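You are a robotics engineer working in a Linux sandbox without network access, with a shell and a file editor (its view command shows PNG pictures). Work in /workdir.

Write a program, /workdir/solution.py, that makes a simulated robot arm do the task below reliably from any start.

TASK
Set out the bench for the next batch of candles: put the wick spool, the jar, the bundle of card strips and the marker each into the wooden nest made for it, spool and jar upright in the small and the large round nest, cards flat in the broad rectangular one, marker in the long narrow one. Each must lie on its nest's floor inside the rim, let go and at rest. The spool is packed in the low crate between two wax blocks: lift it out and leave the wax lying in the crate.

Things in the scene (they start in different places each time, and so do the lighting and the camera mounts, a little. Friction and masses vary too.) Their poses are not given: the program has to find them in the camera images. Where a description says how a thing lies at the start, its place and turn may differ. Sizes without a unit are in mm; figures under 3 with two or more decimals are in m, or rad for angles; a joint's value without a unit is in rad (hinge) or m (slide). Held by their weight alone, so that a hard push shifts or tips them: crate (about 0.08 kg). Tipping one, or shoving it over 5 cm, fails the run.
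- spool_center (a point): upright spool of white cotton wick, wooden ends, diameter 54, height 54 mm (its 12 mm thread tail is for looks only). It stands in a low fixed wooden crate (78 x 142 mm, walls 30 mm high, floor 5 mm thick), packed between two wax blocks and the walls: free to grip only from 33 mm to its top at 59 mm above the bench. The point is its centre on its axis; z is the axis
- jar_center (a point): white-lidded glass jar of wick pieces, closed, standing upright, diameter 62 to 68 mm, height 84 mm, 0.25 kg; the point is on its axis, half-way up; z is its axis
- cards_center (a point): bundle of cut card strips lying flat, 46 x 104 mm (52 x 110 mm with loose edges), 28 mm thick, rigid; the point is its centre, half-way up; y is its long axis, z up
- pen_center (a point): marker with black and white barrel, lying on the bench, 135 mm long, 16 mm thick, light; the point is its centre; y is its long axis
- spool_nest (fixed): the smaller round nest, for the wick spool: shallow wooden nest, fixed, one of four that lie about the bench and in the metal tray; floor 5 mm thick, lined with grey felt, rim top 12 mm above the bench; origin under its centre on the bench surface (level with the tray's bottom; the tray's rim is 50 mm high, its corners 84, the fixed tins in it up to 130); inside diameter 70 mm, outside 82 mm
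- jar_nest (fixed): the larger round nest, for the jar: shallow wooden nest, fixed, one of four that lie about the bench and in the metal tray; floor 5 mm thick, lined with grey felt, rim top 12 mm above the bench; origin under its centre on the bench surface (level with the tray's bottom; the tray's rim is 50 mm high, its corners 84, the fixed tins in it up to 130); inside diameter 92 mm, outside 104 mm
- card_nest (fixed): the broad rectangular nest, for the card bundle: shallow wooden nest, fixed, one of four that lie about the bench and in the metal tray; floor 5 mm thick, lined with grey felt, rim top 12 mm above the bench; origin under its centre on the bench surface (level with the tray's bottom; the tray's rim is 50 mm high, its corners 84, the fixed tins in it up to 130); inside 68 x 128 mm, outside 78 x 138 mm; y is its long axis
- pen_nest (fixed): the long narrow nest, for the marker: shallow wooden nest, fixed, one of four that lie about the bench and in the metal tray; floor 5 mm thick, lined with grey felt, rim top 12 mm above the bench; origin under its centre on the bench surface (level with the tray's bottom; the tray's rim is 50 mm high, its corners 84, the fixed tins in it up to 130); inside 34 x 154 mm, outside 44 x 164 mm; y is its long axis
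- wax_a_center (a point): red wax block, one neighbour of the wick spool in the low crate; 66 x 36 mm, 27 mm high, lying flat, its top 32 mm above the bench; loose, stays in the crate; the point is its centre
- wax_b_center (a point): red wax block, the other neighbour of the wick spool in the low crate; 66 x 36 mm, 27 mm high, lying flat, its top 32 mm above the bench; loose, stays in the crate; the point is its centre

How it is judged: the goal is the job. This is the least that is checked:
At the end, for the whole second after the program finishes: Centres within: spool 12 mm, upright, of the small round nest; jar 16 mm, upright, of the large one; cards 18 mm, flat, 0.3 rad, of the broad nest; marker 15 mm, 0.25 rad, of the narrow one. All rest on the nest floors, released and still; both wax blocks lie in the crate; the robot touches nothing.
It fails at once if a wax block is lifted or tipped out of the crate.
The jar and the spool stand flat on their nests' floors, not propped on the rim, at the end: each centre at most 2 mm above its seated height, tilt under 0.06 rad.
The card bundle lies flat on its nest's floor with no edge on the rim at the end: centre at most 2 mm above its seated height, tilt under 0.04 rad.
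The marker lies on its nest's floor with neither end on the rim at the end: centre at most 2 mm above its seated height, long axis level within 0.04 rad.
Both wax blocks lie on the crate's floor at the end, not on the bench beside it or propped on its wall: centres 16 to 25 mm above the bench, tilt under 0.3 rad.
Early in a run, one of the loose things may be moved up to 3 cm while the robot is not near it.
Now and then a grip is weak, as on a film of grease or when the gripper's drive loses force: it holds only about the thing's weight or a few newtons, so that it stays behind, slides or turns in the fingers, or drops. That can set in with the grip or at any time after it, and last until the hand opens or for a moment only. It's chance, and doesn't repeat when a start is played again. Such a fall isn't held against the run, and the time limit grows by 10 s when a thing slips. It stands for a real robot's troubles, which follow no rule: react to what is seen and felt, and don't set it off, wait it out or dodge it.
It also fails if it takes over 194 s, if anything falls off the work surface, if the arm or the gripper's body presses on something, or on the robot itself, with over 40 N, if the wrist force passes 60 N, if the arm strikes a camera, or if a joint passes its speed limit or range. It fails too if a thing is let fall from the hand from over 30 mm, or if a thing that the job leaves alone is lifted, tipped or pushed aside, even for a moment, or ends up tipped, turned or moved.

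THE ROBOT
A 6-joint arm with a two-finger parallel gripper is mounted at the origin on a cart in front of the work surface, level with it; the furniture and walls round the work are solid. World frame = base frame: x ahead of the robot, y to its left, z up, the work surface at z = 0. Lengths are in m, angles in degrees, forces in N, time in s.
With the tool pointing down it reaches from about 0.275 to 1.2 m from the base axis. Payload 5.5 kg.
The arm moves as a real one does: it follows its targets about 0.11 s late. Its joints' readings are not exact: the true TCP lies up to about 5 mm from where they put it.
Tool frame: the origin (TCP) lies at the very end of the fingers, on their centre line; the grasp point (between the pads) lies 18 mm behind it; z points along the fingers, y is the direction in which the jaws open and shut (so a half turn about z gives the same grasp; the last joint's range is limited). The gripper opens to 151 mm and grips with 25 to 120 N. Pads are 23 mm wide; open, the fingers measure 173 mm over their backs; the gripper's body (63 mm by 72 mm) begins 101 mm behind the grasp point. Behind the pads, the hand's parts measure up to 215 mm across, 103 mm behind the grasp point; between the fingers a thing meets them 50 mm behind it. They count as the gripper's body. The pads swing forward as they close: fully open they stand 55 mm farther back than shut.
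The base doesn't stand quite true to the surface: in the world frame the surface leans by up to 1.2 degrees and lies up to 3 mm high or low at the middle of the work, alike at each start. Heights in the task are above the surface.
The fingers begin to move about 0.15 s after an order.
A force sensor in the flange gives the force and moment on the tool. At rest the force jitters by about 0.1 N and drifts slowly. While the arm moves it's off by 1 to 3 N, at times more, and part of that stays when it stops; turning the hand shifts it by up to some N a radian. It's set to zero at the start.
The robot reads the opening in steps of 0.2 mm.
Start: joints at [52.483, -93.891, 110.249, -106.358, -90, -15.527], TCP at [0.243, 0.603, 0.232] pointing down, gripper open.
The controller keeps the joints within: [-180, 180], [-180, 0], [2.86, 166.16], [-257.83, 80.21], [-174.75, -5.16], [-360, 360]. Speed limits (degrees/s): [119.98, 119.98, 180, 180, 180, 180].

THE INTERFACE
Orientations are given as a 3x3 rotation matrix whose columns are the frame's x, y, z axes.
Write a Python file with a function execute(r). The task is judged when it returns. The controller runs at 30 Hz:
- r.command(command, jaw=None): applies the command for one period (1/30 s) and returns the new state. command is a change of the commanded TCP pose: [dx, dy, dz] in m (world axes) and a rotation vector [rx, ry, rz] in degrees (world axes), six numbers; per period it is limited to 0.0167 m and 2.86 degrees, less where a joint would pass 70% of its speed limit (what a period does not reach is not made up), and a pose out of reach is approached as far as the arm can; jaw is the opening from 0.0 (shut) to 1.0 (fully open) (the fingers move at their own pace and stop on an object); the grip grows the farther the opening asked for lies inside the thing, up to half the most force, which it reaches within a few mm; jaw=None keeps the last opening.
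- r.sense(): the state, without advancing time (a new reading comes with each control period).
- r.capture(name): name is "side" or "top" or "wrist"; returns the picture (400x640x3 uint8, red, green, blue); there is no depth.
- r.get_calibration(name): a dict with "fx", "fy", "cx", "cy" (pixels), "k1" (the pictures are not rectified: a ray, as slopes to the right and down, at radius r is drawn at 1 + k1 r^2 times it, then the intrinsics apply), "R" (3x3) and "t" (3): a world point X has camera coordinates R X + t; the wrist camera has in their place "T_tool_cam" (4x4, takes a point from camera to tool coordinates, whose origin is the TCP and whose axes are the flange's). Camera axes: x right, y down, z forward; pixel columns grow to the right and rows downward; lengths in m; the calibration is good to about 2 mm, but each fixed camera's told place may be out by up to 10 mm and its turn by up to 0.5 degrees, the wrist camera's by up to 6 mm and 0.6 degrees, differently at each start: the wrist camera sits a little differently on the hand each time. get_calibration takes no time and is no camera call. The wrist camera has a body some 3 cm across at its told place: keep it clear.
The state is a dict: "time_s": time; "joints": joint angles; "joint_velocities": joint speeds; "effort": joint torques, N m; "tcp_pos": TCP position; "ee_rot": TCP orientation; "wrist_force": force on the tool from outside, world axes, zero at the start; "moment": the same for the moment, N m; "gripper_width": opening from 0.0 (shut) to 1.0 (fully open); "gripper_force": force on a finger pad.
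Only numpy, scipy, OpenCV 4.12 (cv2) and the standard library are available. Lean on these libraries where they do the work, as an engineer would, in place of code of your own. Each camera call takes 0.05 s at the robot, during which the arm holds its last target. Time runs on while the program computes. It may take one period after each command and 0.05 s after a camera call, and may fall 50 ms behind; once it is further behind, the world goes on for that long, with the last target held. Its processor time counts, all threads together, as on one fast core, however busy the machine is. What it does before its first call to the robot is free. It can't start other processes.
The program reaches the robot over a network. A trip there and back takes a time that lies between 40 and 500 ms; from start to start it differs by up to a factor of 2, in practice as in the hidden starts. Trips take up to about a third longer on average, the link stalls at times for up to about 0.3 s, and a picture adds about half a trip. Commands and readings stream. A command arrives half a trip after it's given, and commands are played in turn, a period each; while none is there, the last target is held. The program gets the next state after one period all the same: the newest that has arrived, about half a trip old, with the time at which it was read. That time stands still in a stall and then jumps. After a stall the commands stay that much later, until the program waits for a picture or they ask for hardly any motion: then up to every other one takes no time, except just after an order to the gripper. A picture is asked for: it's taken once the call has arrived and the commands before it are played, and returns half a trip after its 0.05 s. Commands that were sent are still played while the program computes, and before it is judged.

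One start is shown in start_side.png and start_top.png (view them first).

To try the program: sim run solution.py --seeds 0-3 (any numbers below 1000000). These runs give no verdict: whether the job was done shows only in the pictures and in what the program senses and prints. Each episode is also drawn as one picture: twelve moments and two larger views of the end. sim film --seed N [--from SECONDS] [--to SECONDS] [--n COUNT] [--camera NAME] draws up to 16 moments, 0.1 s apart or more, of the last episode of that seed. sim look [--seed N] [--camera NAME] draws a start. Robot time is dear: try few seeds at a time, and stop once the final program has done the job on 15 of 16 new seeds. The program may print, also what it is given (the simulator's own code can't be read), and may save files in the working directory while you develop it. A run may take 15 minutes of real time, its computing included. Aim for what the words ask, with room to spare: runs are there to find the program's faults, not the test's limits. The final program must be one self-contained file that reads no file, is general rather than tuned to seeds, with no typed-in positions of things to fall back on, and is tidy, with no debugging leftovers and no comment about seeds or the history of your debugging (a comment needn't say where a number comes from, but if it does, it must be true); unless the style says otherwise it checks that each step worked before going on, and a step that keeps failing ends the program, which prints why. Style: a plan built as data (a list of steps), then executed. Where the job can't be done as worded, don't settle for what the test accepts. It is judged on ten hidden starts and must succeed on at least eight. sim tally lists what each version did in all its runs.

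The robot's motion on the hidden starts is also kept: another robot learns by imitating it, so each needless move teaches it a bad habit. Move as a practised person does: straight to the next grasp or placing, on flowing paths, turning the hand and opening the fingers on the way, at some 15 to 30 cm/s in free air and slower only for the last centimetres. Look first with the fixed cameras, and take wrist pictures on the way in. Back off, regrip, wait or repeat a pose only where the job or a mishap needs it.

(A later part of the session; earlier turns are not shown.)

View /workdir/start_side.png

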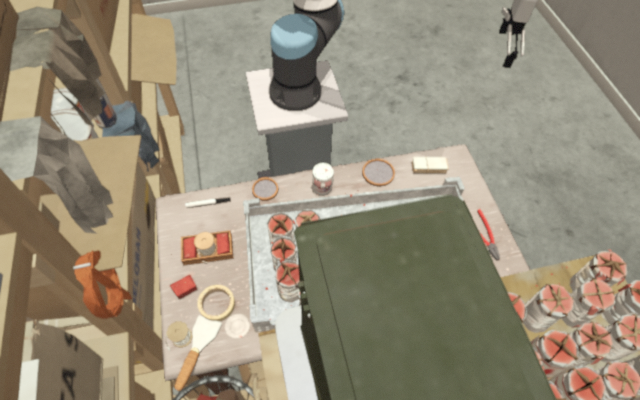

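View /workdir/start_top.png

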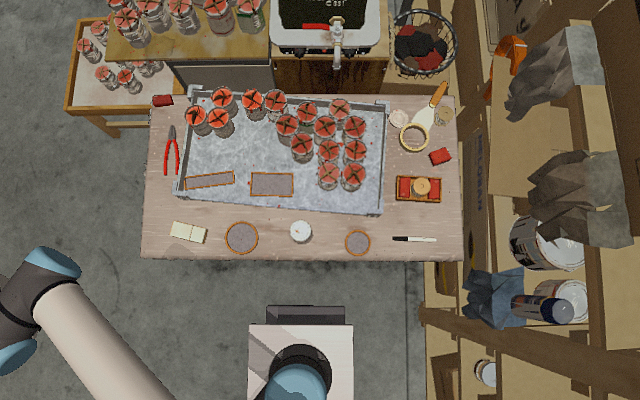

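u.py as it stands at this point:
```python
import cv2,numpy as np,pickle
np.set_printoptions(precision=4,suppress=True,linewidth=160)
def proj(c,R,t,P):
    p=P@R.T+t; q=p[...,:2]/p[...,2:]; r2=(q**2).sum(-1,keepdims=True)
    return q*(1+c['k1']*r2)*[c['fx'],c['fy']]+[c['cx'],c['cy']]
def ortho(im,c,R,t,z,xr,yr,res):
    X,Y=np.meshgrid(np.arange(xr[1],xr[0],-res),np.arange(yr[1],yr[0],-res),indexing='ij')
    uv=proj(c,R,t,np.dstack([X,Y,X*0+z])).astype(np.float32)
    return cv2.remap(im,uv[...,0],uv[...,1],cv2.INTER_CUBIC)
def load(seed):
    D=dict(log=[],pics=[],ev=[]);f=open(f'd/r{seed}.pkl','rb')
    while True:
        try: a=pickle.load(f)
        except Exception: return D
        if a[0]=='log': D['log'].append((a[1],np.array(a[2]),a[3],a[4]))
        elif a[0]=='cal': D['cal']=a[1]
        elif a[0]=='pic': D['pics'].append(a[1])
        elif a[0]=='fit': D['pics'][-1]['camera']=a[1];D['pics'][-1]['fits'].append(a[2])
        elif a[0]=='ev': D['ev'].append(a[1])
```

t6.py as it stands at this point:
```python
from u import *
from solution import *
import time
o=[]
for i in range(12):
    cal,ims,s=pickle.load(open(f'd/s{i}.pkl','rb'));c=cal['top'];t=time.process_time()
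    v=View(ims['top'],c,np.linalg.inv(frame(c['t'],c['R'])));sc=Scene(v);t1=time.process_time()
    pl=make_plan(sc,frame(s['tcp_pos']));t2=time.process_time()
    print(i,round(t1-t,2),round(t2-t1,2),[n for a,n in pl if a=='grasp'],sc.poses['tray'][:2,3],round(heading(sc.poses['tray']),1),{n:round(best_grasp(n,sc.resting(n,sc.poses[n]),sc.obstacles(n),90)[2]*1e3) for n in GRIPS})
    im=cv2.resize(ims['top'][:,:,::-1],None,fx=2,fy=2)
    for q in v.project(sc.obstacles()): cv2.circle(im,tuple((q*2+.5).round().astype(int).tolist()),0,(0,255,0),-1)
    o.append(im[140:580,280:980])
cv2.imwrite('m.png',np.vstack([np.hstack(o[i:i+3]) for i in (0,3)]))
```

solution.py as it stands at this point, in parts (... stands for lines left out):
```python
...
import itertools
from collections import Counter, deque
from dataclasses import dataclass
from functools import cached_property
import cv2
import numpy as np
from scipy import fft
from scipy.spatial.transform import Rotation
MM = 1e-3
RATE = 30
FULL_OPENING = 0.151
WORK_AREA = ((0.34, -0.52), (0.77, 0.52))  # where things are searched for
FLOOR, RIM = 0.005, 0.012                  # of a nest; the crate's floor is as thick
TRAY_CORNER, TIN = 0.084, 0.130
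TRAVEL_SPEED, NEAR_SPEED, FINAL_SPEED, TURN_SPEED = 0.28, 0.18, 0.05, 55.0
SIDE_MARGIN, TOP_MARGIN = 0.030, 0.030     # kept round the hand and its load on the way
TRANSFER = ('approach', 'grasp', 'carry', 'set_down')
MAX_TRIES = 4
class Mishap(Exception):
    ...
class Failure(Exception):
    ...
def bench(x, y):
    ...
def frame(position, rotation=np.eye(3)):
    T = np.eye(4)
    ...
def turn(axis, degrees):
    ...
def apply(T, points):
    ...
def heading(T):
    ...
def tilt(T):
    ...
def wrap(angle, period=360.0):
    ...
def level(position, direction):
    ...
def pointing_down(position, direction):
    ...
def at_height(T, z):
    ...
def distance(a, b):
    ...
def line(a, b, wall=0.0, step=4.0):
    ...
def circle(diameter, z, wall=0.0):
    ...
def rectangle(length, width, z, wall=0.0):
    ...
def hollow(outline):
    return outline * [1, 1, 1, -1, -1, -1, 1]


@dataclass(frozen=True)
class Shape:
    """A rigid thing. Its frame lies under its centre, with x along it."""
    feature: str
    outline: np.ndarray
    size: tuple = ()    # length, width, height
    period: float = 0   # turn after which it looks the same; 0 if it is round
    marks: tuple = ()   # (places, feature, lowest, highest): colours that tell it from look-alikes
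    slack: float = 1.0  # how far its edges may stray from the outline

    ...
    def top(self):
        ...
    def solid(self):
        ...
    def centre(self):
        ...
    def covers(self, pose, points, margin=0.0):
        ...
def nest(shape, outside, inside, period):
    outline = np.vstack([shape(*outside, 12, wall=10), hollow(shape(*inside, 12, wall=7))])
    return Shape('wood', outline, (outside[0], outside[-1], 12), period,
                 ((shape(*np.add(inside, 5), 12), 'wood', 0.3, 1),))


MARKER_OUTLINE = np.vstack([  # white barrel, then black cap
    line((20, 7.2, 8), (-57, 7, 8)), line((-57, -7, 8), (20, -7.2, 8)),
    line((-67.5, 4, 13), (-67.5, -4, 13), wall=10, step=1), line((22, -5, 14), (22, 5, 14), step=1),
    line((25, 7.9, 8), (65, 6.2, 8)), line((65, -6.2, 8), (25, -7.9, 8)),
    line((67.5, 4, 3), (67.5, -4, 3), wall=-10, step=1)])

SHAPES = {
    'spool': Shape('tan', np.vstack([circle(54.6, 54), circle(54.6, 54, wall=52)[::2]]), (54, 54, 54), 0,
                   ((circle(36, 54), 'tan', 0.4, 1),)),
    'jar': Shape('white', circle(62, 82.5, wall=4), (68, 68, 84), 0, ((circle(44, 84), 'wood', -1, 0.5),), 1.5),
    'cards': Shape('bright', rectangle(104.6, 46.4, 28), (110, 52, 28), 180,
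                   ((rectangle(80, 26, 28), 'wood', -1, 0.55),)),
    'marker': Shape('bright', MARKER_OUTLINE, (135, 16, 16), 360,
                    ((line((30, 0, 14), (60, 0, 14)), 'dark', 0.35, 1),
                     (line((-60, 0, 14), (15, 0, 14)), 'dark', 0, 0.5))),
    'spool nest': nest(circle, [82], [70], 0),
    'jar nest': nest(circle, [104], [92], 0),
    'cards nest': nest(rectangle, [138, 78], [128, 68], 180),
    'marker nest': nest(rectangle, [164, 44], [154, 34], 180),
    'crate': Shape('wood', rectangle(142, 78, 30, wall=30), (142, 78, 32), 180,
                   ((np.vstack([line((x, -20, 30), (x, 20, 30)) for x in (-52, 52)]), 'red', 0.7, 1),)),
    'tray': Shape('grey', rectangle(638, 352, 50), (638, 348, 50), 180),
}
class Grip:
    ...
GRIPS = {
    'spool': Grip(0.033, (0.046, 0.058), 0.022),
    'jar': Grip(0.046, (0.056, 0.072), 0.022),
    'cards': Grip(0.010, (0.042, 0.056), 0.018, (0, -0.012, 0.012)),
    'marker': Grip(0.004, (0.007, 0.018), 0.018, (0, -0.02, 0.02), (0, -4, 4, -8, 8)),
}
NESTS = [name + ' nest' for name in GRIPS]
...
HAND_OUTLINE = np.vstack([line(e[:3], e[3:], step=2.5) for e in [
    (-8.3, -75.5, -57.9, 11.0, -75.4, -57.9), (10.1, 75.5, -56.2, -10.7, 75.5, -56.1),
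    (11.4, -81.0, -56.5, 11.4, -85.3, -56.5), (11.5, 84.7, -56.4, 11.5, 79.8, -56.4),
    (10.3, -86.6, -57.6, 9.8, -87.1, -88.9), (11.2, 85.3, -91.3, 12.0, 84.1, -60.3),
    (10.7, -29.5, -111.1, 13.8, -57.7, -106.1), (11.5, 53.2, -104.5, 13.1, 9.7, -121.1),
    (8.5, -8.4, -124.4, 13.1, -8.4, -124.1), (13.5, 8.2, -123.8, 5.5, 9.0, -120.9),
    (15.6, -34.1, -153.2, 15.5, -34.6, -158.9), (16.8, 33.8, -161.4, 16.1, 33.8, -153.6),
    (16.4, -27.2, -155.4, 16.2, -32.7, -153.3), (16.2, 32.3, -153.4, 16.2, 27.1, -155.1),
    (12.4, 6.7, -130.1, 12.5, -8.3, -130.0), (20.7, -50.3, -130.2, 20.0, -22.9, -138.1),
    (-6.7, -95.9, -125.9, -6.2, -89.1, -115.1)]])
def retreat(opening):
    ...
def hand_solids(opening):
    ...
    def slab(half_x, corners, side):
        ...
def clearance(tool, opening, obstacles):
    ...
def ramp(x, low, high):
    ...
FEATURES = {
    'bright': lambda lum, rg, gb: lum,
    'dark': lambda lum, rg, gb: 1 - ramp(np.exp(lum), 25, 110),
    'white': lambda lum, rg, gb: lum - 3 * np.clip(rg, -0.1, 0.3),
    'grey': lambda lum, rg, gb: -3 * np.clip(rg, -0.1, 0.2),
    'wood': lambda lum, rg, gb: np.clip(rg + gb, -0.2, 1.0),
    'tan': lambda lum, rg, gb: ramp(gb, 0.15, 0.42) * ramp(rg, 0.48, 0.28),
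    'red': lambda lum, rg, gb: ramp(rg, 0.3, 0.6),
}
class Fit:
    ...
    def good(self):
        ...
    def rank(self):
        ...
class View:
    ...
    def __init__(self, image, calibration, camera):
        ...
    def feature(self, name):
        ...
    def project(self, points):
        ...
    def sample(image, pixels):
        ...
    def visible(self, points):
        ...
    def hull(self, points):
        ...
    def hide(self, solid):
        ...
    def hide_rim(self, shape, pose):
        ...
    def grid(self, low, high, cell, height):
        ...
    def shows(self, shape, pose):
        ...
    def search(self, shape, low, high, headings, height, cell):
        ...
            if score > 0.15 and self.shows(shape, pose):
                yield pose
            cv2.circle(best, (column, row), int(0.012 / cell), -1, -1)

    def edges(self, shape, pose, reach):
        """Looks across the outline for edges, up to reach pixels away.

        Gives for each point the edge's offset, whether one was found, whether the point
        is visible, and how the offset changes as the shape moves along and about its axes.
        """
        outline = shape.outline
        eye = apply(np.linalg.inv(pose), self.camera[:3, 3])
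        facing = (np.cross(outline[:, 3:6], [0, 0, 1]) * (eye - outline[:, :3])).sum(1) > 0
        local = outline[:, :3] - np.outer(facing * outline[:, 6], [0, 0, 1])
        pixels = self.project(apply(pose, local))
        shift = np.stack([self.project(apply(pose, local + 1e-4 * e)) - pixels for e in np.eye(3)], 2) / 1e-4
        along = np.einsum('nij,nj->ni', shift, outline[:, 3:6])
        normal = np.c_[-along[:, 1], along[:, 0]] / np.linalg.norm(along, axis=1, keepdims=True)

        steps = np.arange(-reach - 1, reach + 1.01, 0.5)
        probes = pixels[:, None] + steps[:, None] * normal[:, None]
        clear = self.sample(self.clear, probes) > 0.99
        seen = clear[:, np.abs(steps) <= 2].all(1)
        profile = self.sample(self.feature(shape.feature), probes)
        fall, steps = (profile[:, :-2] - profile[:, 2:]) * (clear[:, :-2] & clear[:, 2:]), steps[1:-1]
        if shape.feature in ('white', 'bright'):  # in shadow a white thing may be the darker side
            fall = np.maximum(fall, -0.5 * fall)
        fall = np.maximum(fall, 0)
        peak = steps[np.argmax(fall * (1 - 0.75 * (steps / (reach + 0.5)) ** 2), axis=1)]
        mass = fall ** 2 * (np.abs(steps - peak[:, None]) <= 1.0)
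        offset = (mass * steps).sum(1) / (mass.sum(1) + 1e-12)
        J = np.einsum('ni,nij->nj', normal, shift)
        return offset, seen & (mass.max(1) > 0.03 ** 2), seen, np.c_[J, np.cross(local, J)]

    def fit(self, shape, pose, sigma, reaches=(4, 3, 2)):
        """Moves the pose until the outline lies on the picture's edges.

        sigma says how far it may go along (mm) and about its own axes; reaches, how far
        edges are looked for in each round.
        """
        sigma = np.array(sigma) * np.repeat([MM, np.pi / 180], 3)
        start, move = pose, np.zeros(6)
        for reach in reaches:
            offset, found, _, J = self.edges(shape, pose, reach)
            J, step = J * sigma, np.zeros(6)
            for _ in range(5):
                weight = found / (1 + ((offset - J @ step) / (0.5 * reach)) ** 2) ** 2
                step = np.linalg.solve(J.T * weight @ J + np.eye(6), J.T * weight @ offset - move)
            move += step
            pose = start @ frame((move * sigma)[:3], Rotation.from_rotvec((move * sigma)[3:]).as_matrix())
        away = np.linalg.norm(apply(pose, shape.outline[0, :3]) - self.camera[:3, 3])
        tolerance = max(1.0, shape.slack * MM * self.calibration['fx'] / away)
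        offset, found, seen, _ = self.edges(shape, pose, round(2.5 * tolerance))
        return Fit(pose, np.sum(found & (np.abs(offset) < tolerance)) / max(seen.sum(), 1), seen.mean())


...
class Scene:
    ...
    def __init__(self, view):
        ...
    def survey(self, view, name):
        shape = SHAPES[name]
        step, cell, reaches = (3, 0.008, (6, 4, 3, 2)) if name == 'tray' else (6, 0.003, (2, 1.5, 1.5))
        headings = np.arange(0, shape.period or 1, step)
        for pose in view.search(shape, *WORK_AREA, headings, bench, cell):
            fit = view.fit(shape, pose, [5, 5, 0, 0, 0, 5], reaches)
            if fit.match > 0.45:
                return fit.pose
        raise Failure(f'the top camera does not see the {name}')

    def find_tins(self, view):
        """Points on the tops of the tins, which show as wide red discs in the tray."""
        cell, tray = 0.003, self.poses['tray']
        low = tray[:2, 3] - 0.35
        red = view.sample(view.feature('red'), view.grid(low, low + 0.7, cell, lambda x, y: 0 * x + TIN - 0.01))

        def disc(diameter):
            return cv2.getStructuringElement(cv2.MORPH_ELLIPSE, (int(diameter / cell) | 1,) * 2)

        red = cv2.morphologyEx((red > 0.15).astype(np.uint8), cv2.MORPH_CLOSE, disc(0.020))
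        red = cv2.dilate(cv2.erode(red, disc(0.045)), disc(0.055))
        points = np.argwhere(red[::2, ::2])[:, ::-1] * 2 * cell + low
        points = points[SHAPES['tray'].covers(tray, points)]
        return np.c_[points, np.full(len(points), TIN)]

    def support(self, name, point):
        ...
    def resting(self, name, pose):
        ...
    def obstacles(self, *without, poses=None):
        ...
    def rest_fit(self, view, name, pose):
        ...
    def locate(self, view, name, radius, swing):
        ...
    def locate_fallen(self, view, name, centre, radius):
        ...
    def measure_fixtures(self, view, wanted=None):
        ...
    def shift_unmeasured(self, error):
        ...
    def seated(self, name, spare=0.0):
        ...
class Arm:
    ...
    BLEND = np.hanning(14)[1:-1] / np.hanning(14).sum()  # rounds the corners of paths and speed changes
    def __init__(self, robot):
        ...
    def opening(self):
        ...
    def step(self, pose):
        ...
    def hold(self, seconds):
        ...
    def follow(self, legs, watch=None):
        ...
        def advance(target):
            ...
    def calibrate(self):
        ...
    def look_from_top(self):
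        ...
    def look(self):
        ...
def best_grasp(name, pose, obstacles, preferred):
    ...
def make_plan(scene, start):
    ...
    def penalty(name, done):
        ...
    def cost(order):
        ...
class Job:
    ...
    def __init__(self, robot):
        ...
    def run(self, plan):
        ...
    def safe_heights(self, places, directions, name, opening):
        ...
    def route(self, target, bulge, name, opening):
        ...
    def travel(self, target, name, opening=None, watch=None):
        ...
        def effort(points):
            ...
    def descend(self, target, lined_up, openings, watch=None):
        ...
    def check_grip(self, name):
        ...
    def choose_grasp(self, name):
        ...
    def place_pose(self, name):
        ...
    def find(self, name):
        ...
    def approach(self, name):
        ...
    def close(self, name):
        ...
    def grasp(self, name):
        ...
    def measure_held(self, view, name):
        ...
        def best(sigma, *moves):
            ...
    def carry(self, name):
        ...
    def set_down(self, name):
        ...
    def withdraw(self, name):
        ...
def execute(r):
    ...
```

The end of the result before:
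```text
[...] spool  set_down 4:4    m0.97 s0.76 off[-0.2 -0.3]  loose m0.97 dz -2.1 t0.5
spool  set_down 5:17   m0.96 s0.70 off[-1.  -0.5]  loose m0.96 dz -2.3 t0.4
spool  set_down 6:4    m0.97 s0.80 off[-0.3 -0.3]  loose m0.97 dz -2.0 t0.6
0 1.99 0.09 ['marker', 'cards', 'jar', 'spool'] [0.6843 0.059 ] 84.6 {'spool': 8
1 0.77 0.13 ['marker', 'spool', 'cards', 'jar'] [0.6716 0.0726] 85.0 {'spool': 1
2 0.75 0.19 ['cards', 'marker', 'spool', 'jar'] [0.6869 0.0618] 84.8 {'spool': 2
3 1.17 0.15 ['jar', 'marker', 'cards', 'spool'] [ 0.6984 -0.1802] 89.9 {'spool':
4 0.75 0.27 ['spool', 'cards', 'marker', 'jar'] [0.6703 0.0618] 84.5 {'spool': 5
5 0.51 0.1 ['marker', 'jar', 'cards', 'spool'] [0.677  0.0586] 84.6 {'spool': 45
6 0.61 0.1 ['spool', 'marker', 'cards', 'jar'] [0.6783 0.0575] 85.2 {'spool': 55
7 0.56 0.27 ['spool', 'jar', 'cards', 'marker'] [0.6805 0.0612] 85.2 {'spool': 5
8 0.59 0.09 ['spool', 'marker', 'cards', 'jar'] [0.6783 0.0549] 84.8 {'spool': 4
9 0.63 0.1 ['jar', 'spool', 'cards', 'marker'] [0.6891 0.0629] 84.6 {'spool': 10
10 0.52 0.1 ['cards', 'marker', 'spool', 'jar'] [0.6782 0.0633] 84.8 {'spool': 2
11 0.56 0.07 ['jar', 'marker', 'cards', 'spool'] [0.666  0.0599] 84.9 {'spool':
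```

```bash
cd /workdir; python3 - <<'E'
exec(open('ed.py').read())
s=s.replace("54.6","54.1")
rep("circle(62, 82.5, wall=4), (68, 68, 84), 0, ((circle(44, 84), 'wood', -1, 0.5),), 1.5)","circle(61.6, 82.5, wall=5), (68, 68, 84), 0, ((circle(44, 84), 'wood', -1, 0.5),), 2.5)")
rep("    slack: float = 1.0  # how far its edges may stray from the outline\n","    slack: float = 1   # widens the tolerance at walls that show or not, as the light falls\n")
rep("""        Gives for each point the edge's offset, whether one was found, whether the point
        is visible, and how the offset changes as the shape moves along and about its axes.""","""        Gives for each point the edge's offset, whether one was found, whether the point is
        visible, and how the offset changes as the shape moves along and about its axes.""")
rep("""        return offset, seen & (mass.max(1) > 0.03 ** 2), seen, np.c_[J, np.cross(local, J)]""","""        slack = np.where(facing, shape.slack, 1)
        return offset / slack, seen & (mass.max(1) > 0.03 ** 2), seen, np.c_[J, np.cross(local, J)] / slack[:, None]""")
rep("max(1.0, shape.slack * MM * self","max(1.0, MM * self")
between("        for pose in view.search(shape, *WORK_AREA","    def find_tins",'''        found = itertools.islice(view.search(shape, *WORK_AREA, headings, bench, cell), 1 if name == 'tray' else 3)
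        fit = min((view.fit(shape, pose, [5, 5, 0, 0, 0, 5], reaches) for pose in found), key=Fit.rank, default=None)
        if fit is None or fit.match < 0.3:
            raise Failure(f'the top camera does not see the {name}')
        return fit.pose

''')
save()
E
python3 replay.py 2 3 4 5 6 | grep -e ^jar -e ^spool
for s in $(seq 100 139); do f=$(sim look --seed $s --camera top | cut -d' ' -f2); mv $f d/t$s.png; done
cat > t9.py <<'E'
from u import *
from solution import *
import glob
c=pickle.load(open('d/s0.pkl','rb'))[0]['top']
cam=np.mean([np.linalg.inv(frame(k['t'],k['R'])) for k in [pickle.load(open(f'd/s{i}.pkl','rb'))[0]['top'] for i in range(12)]],0);U,_,V=np.linalg.svd(cam[:3,:3]);cam[:3,:3]=U@V
rec=[];f0=View.fit;names={id(v):k for k,v in SHAPES.items()}
def fit(self,sh,*a,**k): f=f0(self,sh,*a,**k);rec.append((names[id(sh)],f));return f
View.fit=fit;o=[]
ims=[(str(i),pickle.load(open(f'd/s{i}.pkl','rb'))[1]['top']) for i in range(12)]+[(f[3:-4],cv2.imread(f)[:,:,::-1]) for f in sorted(glob.glob('d/t1*.png'))]
for k,im0 in ims:
    rec.clear();v=View(im0,c,cam)
    try: sc=Scene(v)
    except Failure as e: print(k,e);continue
    t=''
    for n in SHAPES:
        F=[f for m,f in rec if m==n];b=min(F,key=Fit.rank);t+=' %s%.2f/%.2f%s'%(n[0]+n[-1],b.match,max([f.match for f in F if distance(f.pose,b.pose)>.008]+[0]),'' if b is F[0] or distance(b.pose,F[0].pose)<.008 else '*')
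    pl=make_plan(sc,frame([.24,.6,.2]));done={};g=[]
    for a,n in pl:
        if a=='grasp':
            P={**sc.poses,**done};g.append('%s %d/%d'%(n[:3],best_grasp(n,sc.resting(n,P[n]),sc.obstacles(n,poses=P),90)[2]*1e3,best_grasp(n,sc.resting(n,P[n+' nest']),sc.obstacles(n,n+' nest',poses=P),90)[2]*1e3));done[n]=P[n+' nest']
    print(k,t,g)
    im=cv2.resize(im0[:,:,::-1],None,fx=1.4,fy=1.4)
    for q in v.project(sc.obstacles()): cv2.circle(im,tuple((q*1.4+.2).round().astype(int).tolist()),0,(0,255,0),-1)
    im=im[170:400,185:665].copy();cv2.putText(im,k,(3,14),0,.5,(0,255,255));o.append(im)
o=o[-40:]
cv2.imwrite('m.png',np.vstack([np.hstack(o[i:i+4]) for i in range(0,len(o),4)]))
E
python3 t9.py
```

View /workdir/m.png

```text
jar    approach 2:19   m1.00 s1.00 other 0.44 loose m1.00 dz  0.0 t4.4
jar    approach 3:2    m0.88 s1.00 other 0.54 loose m0.94 dz  4.5 t3.8
jar    approach 3:4    m0.79 s0.88 other 0.68 loose m1.00 dz  6.1 t3.1
jar    approach 3:9    m0.80 s1.00 other 0.45 loose m0.81 dz -3.8 t5.3
jar    approach 3:12   m0.67 s1.00 other 0.58 loose m0.62 dz -7.8 t2.3
jar    approach 4:11   m0.94 s1.00 other 0.38 loose m0.94 dz  0.4 t1.7
jar    approach 4:16   m0.52 s1.00 other 0.47 NONE
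jar    approach 4:18   m0.56 s1.00 other 0.52 NONE
jar    approach 4:20   m0.52 s1.00 other 0.39 NONE
jar    approach 5:5    m1.00 s1.00 other 0.38 loose m1.00 dz -0.4 t1.5
jar    carry    2:20   m0.91 s0.52 slide -5.0 n2 -> d[ 3.6 -0.1 -0. ] t0 
jar    carry    3:5    m1.00 s0.53 slide -0.3 n2 -> d[ 2.1 -0.2  0. ] t0 
jar    carry    4:12   m1.00 s0.52 slide  3.2 n1 -> d[-2.   0.2  3.2] t0 
jar    carry    5:6    m0.97 s0.52 slide  3.9 n1 -> d[-1.7  0.1  3.9] t0 
jar    find     3:3    [419. 353.] dz0.0 t0 best 1.00
jar    find     3:7    NONE best 0.48
jar    find     3:10   [ 747. -340.] dz-0.0 t0 best 0.77
jar    find     4:14   [642. 283.] dz0.0 t0 best 1.00
jar    find     4:17   NONE best 0.44
jar    find     4:19   NONE best 0.51
jar    set_down 2:21   m0.74 s0.66 off[1.8 2.6]  loose m0.89 dz -2.5 t0.4
jar    set_down 3:6    m0.53 s0.30 off[ 0.1 -1.5] NOT loose m0.39 dz  4.5 t0.4
jar    set_down 4:13   m1.00 s0.62 off[-1.  -1.8]  loose m0.97 dz -0.1 t2.0
jar    set_down 5:7    m0.95 s0.61 off[-0.1 -2.1]  loose m0.95 dz -1.0 t1.3
spool  approach 2:16   m0.94 s1.00 other 0.25 loose m0.94 dz  0.2 t0.2
spool  approach 4:2    m0.95 s1.00 other 0.27 loose m0.95 dz  0.1 t0.4
spool  approach 5:15   m0.92 s1.00 other 0.28 loose m0.91 dz -0.5 t0.4
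spool  approach 6:2    m0.93 s1.00 other 0.24 loose m0.93 dz  0.4 t0.3
spool  carry    2:17   m0.97 s0.62 slide  0.1 n2 -> d[ 0.5 -0.3  0. ] t0 
spool  carry    4:3    m0.96 s0.58 slide  1.3 n2 -> d[ 0.7 -0.3  0. ] t0 
spool  carry    5:16   m0.98 s0.58 slide  1.2 n2 -> d[ 0.8 -0.1  0. ] t0 
spool  carry    6:3    m0.96 s0.59 slide  1.3 n2 -> d[ 0.6 -0.2  0. ] t0 
spool  set_down 2:18   m0.97 s0.77 off[-0.4 -0.1]  loose m0.97 dz -0.3 t0.6
spool  set_down 4:4    m0.97 s0.76 off[-0.2 -0.3]  loose m0.97 dz -0.6 t0.6
spool  set_down 5:17   m0.96 s0.70 off[-0.8 -0.3]  loose m0.96 dz -0.7 t0.4
spool  set_down 6:4    m0.97 s0.80 off[-0.2 -0.3]  loose m0.97 dz -0.6 t0.7
0  sl0.95/0.48 jr1.00/0.92 cs1.00/0.76 mr0.99/0.62 st1.00/0.50 jt1.00/0.38 ct1.00/0.48 mt0.87/0.70 ce1.00/0.46 ty0.46/0.00 ['mar 46/16', 'car 53/21', 'jar 23/16', 'spo 88/40']
1  sl0.95/0.49 jr1.00/0.92 cs0.98/0.61 mr1.00/0.63 st1.00/0.46 jt1.00/0.33 ct1.00/0.48 mt1.00/0.67 ce1.00/0.00 ty0.58/0.00 ['mar 89/42', 'spo 1000/10', 'car 19/53', 'jar 27/18']
2  sl0.96/0.48 jr1.00/0.75 cs0.99/0.76 mr0.95/0.71 st1.00/0.52 jt1.00/0.24 ct1.00/0.45 mt1.00/0.65 ce1.00/0.49 ty0.50/0.00 ['car 20/20', 'mar 9/32', 'spo 21/18', 'jar 1000/14']
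3  sl0.75/0.40 jr1.00/0.88 cs0.98/0.61 mr0.83/0.73 st1.00/0.50 jt1.00/0.34 ct1.00/0.47 mt1.00/0.68 ce1.00/0.43 ty0.58/0.00 ['jar 56/31', 'mar 58/25', 'car 87/19', 'spo 15/52']
4  sl0.98/0.49 jr1.00/0.92 cs0.89/0.63 mr0.99/0.69 st1.00/0.58 jt1.00/0.50 ct1.00/0.47 mt1.00/0.45 ce1.00/0.00 ty0.48/0.00 ['spo 59/14', 'car 36/19', 'mar 11/56', 'jar 79/15']
5  sl0.97/0.66 jr1.00/0.94 cs0.98/0.58 mr0.81/0.60 st0.95/0.55 jt1.00/0.33 ct0.99/0.48 mt0.92/0.73 ce0.98/0.41 ty0.48/0.00 ['mar 47/10', 'jar 51/1000', 'car 18/11', 'spo 1000/13']
6  sl0.94/0.52 jr1.00/0.88 cs1.00/0.58 mr0.96/0.60 st1.00/0.51 jt1.00/0.27 ct0.98/0.47 mt1.00/0.65 ce0.95/0.63 ty0.60/0.00 ['spo 52/21', 'mar 18/15', 'car 39/13', 'jar 1000/1000']
7  sl0.98/0.46 jr0.94/0.91* cs1.00/0.47 mr0.99/0.67 st1.00/0.52 jt1.00/0.47 ct1.00/0.40 mt0.98/0.66 ce1.00/0.00 ty0.68/0.00 ['spo 53/12', 'jar -18/1000', 'car 5/12', 'mar 102/28']
8  sl0.93/0.66 jr1.00/0.81 cs1.00/0.60 mr0.98/0.61 st1.00/0.55 jt1.00/0.41 ct0.99/0.48 mt1.00/0.66 ce0.98/0.75 ty0.54/0.00 ['spo 51/36', 'mar 29/31', 'car 30/35', 'jar 34/40']
9  sl1.00/0.93 jr1.00/0.95 cs1.00/0.59 mr1.00/0.71 st1.00/0.55 jt1.00/0.29 ct0.99/0.44 mt0.95/0.47 ce1.00/0.00 ty0.48/0.00 ['jar 61/89', 'spo 1000/14', 'car 10/11', 'mar 12/23']
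10  sl0.75/0.47 jr0.97/0.89 cs1.00/0.59 mr0.98/0.00 st1.00/0.54 jt1.00/0.32 ct0.98/0.46 mt0.95/0.67 ce1.00/0.63 ty0.51/0.00 ['car 38/2', 'mar 55/26', 'spo 22/44', 'jar 100/16']
11  sl1.00/0.74* jr1.00/0.94 cs1.00/0.58 mr0.99/0.69 st1.00/0.46 jt1.00/0.31 ct1.00/0.49 mt1.00/0.68 ce1.00/0.43 ty0.54/0.00 ['jar 49/26', 'car 68/56', 'mar 74/29', 'spo 1000/19']
100  sl0.99/0.50 jr1.00/0.97 cs0.99/0.56 mr0.99/0.64 st1.00/0.54 jt1.00/0.32 ct1.00/0.49 mt1.00/0.68 ce0.95/0.65 ty0.55/0.00 ['spo 63/20', 'jar 1000/90', 'car 21/2', 'mar 85/47']
101  sl0.89/0.56 jr1.00/0.83 cs1.00/0.58 mr0.94/0.74 st1.00/0.58 jt1.00/0.30 ct1.00/0.50 mt0.98/0.65 ce0.71/0.64 ty0.49/0.00 ['mar 27/41', 'spo 76/21', 'car 19/29', 'jar 1000/25']
102  sl0.88/0.48 jr1.00/0.91 cs0.99/0.63 mr1.00/0.67 st1.00/0.46 jt1.00/0.32 ct1.00/0.48 mt1.00/0.69 ce1.00/0.00 ty0.58/0.00 ['car 41/12', 'spo 44/32', 'mar 20/30', 'jar 61/29']
103  sl0.94/0.65 jr1.00/0.89 cs0.99/0.57 mr0.98/0.69 st1.00/0.54 jt1.00/0.23 ct1.00/0.50 mt0.98/0.67 ce0.93/0.38 ty0.49/0.00 ['jar 44/1000', 'spo 105/18', 'mar 85/27', 'car 12/19']
104  sl0.96/0.50 jr1.00/0.95 cs1.00/0.76 mr0.90/0.77 st1.00/0.48 jt1.00/0.44 ct1.00/0.50 mt1.00/0.66 ce1.00/0.46 ty0.48/0.00 ['spo 15/47', 'mar 26/49', 'jar 88/22', 'car 18/19']
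105  sl0.78/0.46 jr1.00/0.80 cs1.00/0.62 mr0.86/0.61 st1.00/0.51 jt1.00/0.34 ct0.99/0.55 mt1.00/0.67 ce1.00/0.46 ty0.60/0.00 ['mar 71/68', 'spo 18/22', 'jar 1000/17', 'car 37/15']
106  sl0.77/0.57 jr1.00/0.91 cs1.00/0.72 mr1.00/0.79 st1.00/0.50 jt1.00/0.34 ct1.00/0.54 mt1.00/0.66 ce1.00/0.40 ty0.51/0.00 ['car 20/18', 'mar 127/11', 'jar 39/30', 'spo 30/65']
107  sl1.00/0.96* jr1.00/0.95 cs1.00/0.74 mr0.88/0.70 st1.00/0.53 jt1.00/0.30 ct1.00/0.50 mt0.95/0.67 ce1.00/0.54 ty0.53/0.00 ['car 56/44', 'jar 22/15', 'spo 1000/11', 'mar 14/19']
108  sl0.97/0.44 jr1.00/0.94 cs1.00/0.69 mr0.87/0.70 st1.00/0.48 jt1.00/0.35 ct1.00/0.57 mt1.00/0.73 ce0.99/0.46 ty0.55/0.00 ['spo 22/11', 'jar 1000/1000', 'mar 30/34', 'car 111/11']
109  sl0.74/0.51 jr1.00/0.94 cs0.91/0.69 mr0.99/0.69 st1.00/0.48 jt1.00/0.00 ct1.00/0.48 mt0.91/0.70 ce1.00/0.00 ty0.46/0.00 ['jar 37/20', 'car 63/21', 'spo 29/37', 'mar 114/10']
110  sl1.00/0.79* jr1.00/0.94 cs1.00/0.59 mr1.00/0.63 st1.00/0.52 jt1.00/0.36 ct1.00/0.50 mt1.00/0.66 ce1.00/0.41 ty0.65/0.00 ['car 29/12', 'mar 45/13', 'jar 86/124', 'spo 1000/11']
111  sl0.94/0.47 jr1.00/0.83 cs1.00/0.67 mr1.00/0.79 st1.00/0.46 jt1.00/0.43 ct1.00/0.51 mt1.00/0.68 ce1.00/0.00 ty0.47/0.00 ['jar 49/17', 'car 17/60', 'mar 23/27', 'spo 97/13']
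112  sl1.00/0.92 jr1.00/0.92 cs1.00/0.72 mr0.99/0.65 st1.00/0.51 jt1.00/0.31 ct1.00/0.48 mt1.00/0.68 ce1.00/0.47 ty0.53/0.00 ['mar 39/43', 'car 41/10', 'spo 1000/24', 'jar 14/28']
113  sl0.96/0.55 jr1.00/0.80 cs0.99/0.58 mr0.99/0.73 st1.00/0.51 jt1.00/0.32 ct1.00/0.58 mt1.00/0.64 ce0.73/0.00 ty0.58/0.00 ['jar 26/15', 'spo 89/20', 'mar 12/67', 'car 14/12']
114  sl0.97/0.52 jr1.00/0.94 cs1.00/0.59 mr0.94/0.71 st1.00/0.58 jt1.00/0.57 ct1.00/0.47 mt1.00/0.67 ce1.00/0.49 ty0.58/0.00 ['mar 9/27', 'spo 127/42', 'jar 14/13', 'car 28/18']
115  sl0.64/0.40 jr1.00/0.94 cs0.98/0.59 mr0.99/0.68 st1.00/0.57 jt1.00/0.45 ct1.00/0.48 mt1.00/0.65 ce1.00/0.67 ty0.60/0.00 ['car 42/21', 'mar 15/32', 'jar 83/13', 'spo 28/53']
116  sl0.99/0.51 jr1.00/0.94 cs0.96/0.58 mr1.00/0.00 st1.00/0.53 jt1.00/0.36 ct1.00/0.55 mt1.00/0.70 ce1.00/0.57 ty0.52/0.00 ['spo 23/30', 'car 44/11', 'mar 103/19', 'jar 31/109']
117  sl0.94/0.47 jr1.00/0.88 cs1.00/0.74 mr1.00/0.61 st1.00/0.48 jt1.00/0.30 ct1.00/0.48 mt0.90/0.64 ce0.99/0.41 ty0.51/0.00 ['car 56/14', 'spo 1000/21', 'mar 26/21', 'jar 28/42']
118  sl0.81/0.56 jr1.00/0.92 cs1.00/0.73 mr1.00/0.71 st1.00/0.52 jt1.00/0.42 ct1.00/0.62 mt1.00/0.66 ce1.00/0.48 ty0.49/0.00 ['car 65/14', 'jar 55/47', 'spo 22/14', 'mar 65/37']
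119  sl0.96/0.50 jr1.00/0.94 cs1.00/0.59 mr0.99/0.68 st1.00/0.53 jt1.00/0.00 ct1.00/0.48 mt0.88/0.68 ce0.98/0.40 ty0.54/0.00 ['jar 66/15', 'spo 126/48', 'car 19/11', 'mar 62/13']
120  sl0.76/0.60 jr1.00/0.81 cs1.00/0.61 mr1.00/0.64 st1.00/0.56 jt1.00/0.00 ct1.00/0.59 mt1.00/0.64 ce1.00/0.43 ty0.57/0.00 ['jar 75/42', 'mar 47/48', 'car 74/22', 'spo 43/57']
121  sl0.97/0.62 jr1.00/0.88 cs1.00/0.56 mr0.99/0.65 st0.92/0.50 jt0.83/0.30 ct1.00/0.48 mt0.96/0.66 ce0.78/0.60 ty0.57/0.00 ['spo 53/15', 'mar 30/26', 'jar 1000/14', 'car 6/55']
122  sl0.94/0.49 jr1.00/0.73 cs1.00/0.63 mr0.94/0.68 st1.00/0.46 jt1.00/0.34 ct1.00/0.48 mt1.00/0.67 ce1.00/0.72 ty0.52/0.00 ['mar 13/40', 'jar 17/89', 'car 22/12', 'spo 1000/27']
123  sl0.99/0.52 jr1.00/0.84 cs1.00/0.58 mr0.99/0.74 st1.00/0.48 jt1.00/0.31 ct1.00/0.48 mt1.00/0.66 ce1.00/0.47 ty0.60/0.00 ['mar 44/31', 'spo 85/12', 'car 67/58', 'jar 17/16']
124  sl1.00/0.97 jr1.00/0.94 cs1.00/0.71 mr0.96/0.68 st1.00/0.51 jt1.00/0.30 ct1.00/0.52 mt1.00/0.71 ce1.00/0.49 ty0.50/0.00 ['mar 33/58', 'car 39/8', 'jar 72/24', 'spo 1000/13']
125  sl0.96/0.54 jr1.00/0.71 cs1.00/0.61 mr0.86/0.69 st1.00/0.51 jt1.00/0.30 ct1.00/0.54 mt1.00/0.67 ce0.87/0.59 ty0.61/0.00 ['mar 62/18', 'jar 75/15', 'spo 86/51', 'car 15/14']
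126  sl0.97/0.46 jr1.00/0.77 cs1.00/0.61 mr0.94/0.75 st1.00/0.48 jt1.00/0.34 ct1.00/0.48 mt1.00/0.67 ce1.00/0.41 ty0.60/0.00 ['mar 41/12', 'spo 1000/16', 'jar 29/28', 'car 27/39']
127  sl0.96/0.52 jr1.00/0.91 cs1.00/0.63 mr0.99/0.74 st1.00/0.48 jt1.00/0.34 ct1.00/0.52 mt1.00/0.65 ce1.00/0.91 ty0.49/0.00 ['jar 66/68', 'mar 46/14', 'spo 1000/20', 'car 35/-2']
128  sl0.96/0.46 jr1.00/0.88 cs0.99/0.63 mr0.98/0.77 st1.00/0.46 jt1.00/0.32 ct1.00/0.47 mt1.00/0.64 ce1.00/0.00 ty0.47/0.00 ['jar 1000/72', 'mar 56/74', 'car 46/-8', 'spo 7/1000']
129  sl0.98/0.97* jr1.00/0.92 cs0.94/0.74 mr1.00/0.76 st1.00/0.50 jt1.00/0.33 ct1.00/0.49 mt1.00/0.66 ce1.00/0.00 ty0.34/0.00 ['jar 64/15', 'mar 16/48', 'car 42/-2', 'spo 1000/17']
130  sl0.97/0.47 jr1.00/0.81 cs1.00/0.69 mr0.99/0.76 st1.00/0.50 jt1.00/0.29 ct1.00/0.52 mt1.00/0.73 ce0.99/0.37 ty0.55/0.00 ['car -6/23', 'jar 21/18', 'spo 82/16', 'mar 31/22']
131  sl0.96/0.48 jr1.00/0.89 cs1.00/0.61 mr0.90/0.67 st0.90/0.50 jt1.00/0.38 ct1.00/0.48 mt0.93/0.75 ce0.76/0.48 ty0.46/0.00 ['mar 51/18', 'spo 82/16', 'jar 20/15', 'car 42/53']
132  sl0.98/0.51 jr1.00/0.88 cs0.99/0.59 mr1.00/0.75 st1.00/0.52 jt1.00/0.34 ct1.00/0.48 mt1.00/0.66 ce0.98/0.48 ty0.52/0.00 ['jar 56/29', 'mar 25/26', 'car 63/10', 'spo 82/37']
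133  sl0.83/0.00 jr1.00/0.94 cs1.00/0.61 mr0.96/0.68 st1.00/0.48 jt1.00/0.31 ct1.00/0.57 mt0.92/0.72 ce1.00/0.64 ty0.51/0.00 ['mar 9/15', 'spo 20/44', 'jar 115/11', 'car 135/11']
134  sl0.98/0.52 jr1.00/0.92 cs0.86/0.60 mr0.98/0.75 st1.00/0.50 jt1.00/0.35 ct1.00/0.50 mt1.00/0.70 ce1.00/0.42 ty0.51/0.00 ['spo 44/16', 'car 71/29', 'jar 23/12', 'mar 1000/70']
135  sl1.00/0.50 jr1.00/0.91 cs1.00/0.66 mr0.92/0.67 st1.00/0.52 jt1.00/0.30 ct1.00/0.58 mt1.00/0.70 ce1.00/0.48 ty0.45/0.00 ['mar 51/22', 'jar 23/42', 'spo 79/20', 'car 24/10']
136  sl0.73/0.43 jr1.00/0.92 cs0.97/0.57 mr0.99/0.73 st1.00/0.57 jt1.00/0.24 ct0.99/0.40 mt0.95/0.64 ce1.00/0.57 ty0.52/0.00 ['jar 52/24', 'car 11/20', 'mar 108/22', 'spo 16/23']
137  sl0.98/0.43 jr1.00/0.83 cs1.00/0.59 mr1.00/0.73 st1.00/0.52 jt1.00/0.54 ct0.98/0.47 mt1.00/0.66 ce1.00/0.43 ty0.47/0.00 ['spo 50/15', 'mar 77/16', 'car 68/24', 'jar 21/1000']
138  sl0.86/0.51 jr1.00/0.94 cs1.00/0.59 mr0.92/0.62 st1.00/0.49 jt1.00/0.31 ct1.00/0.50 mt1.00/0.67 ce1.00/0.69 ty0.46/0.00 ['jar 1000/116', 'car 26/65', 'spo -11/-8', 'mar 52/71']
139  sl1.00/0.66 jr1.00/0.92 cs0.89/0.59 mr0.90/0.68 st1.00/0.49 jt1.00/0.31 ct1.00/0.48 mt0.99/0.70 ce1.00/0.00 ty0.51/0.00 ['mar 33/12', 'jar 73/20', 'car 1000/41', 'spo 1000/31']
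```

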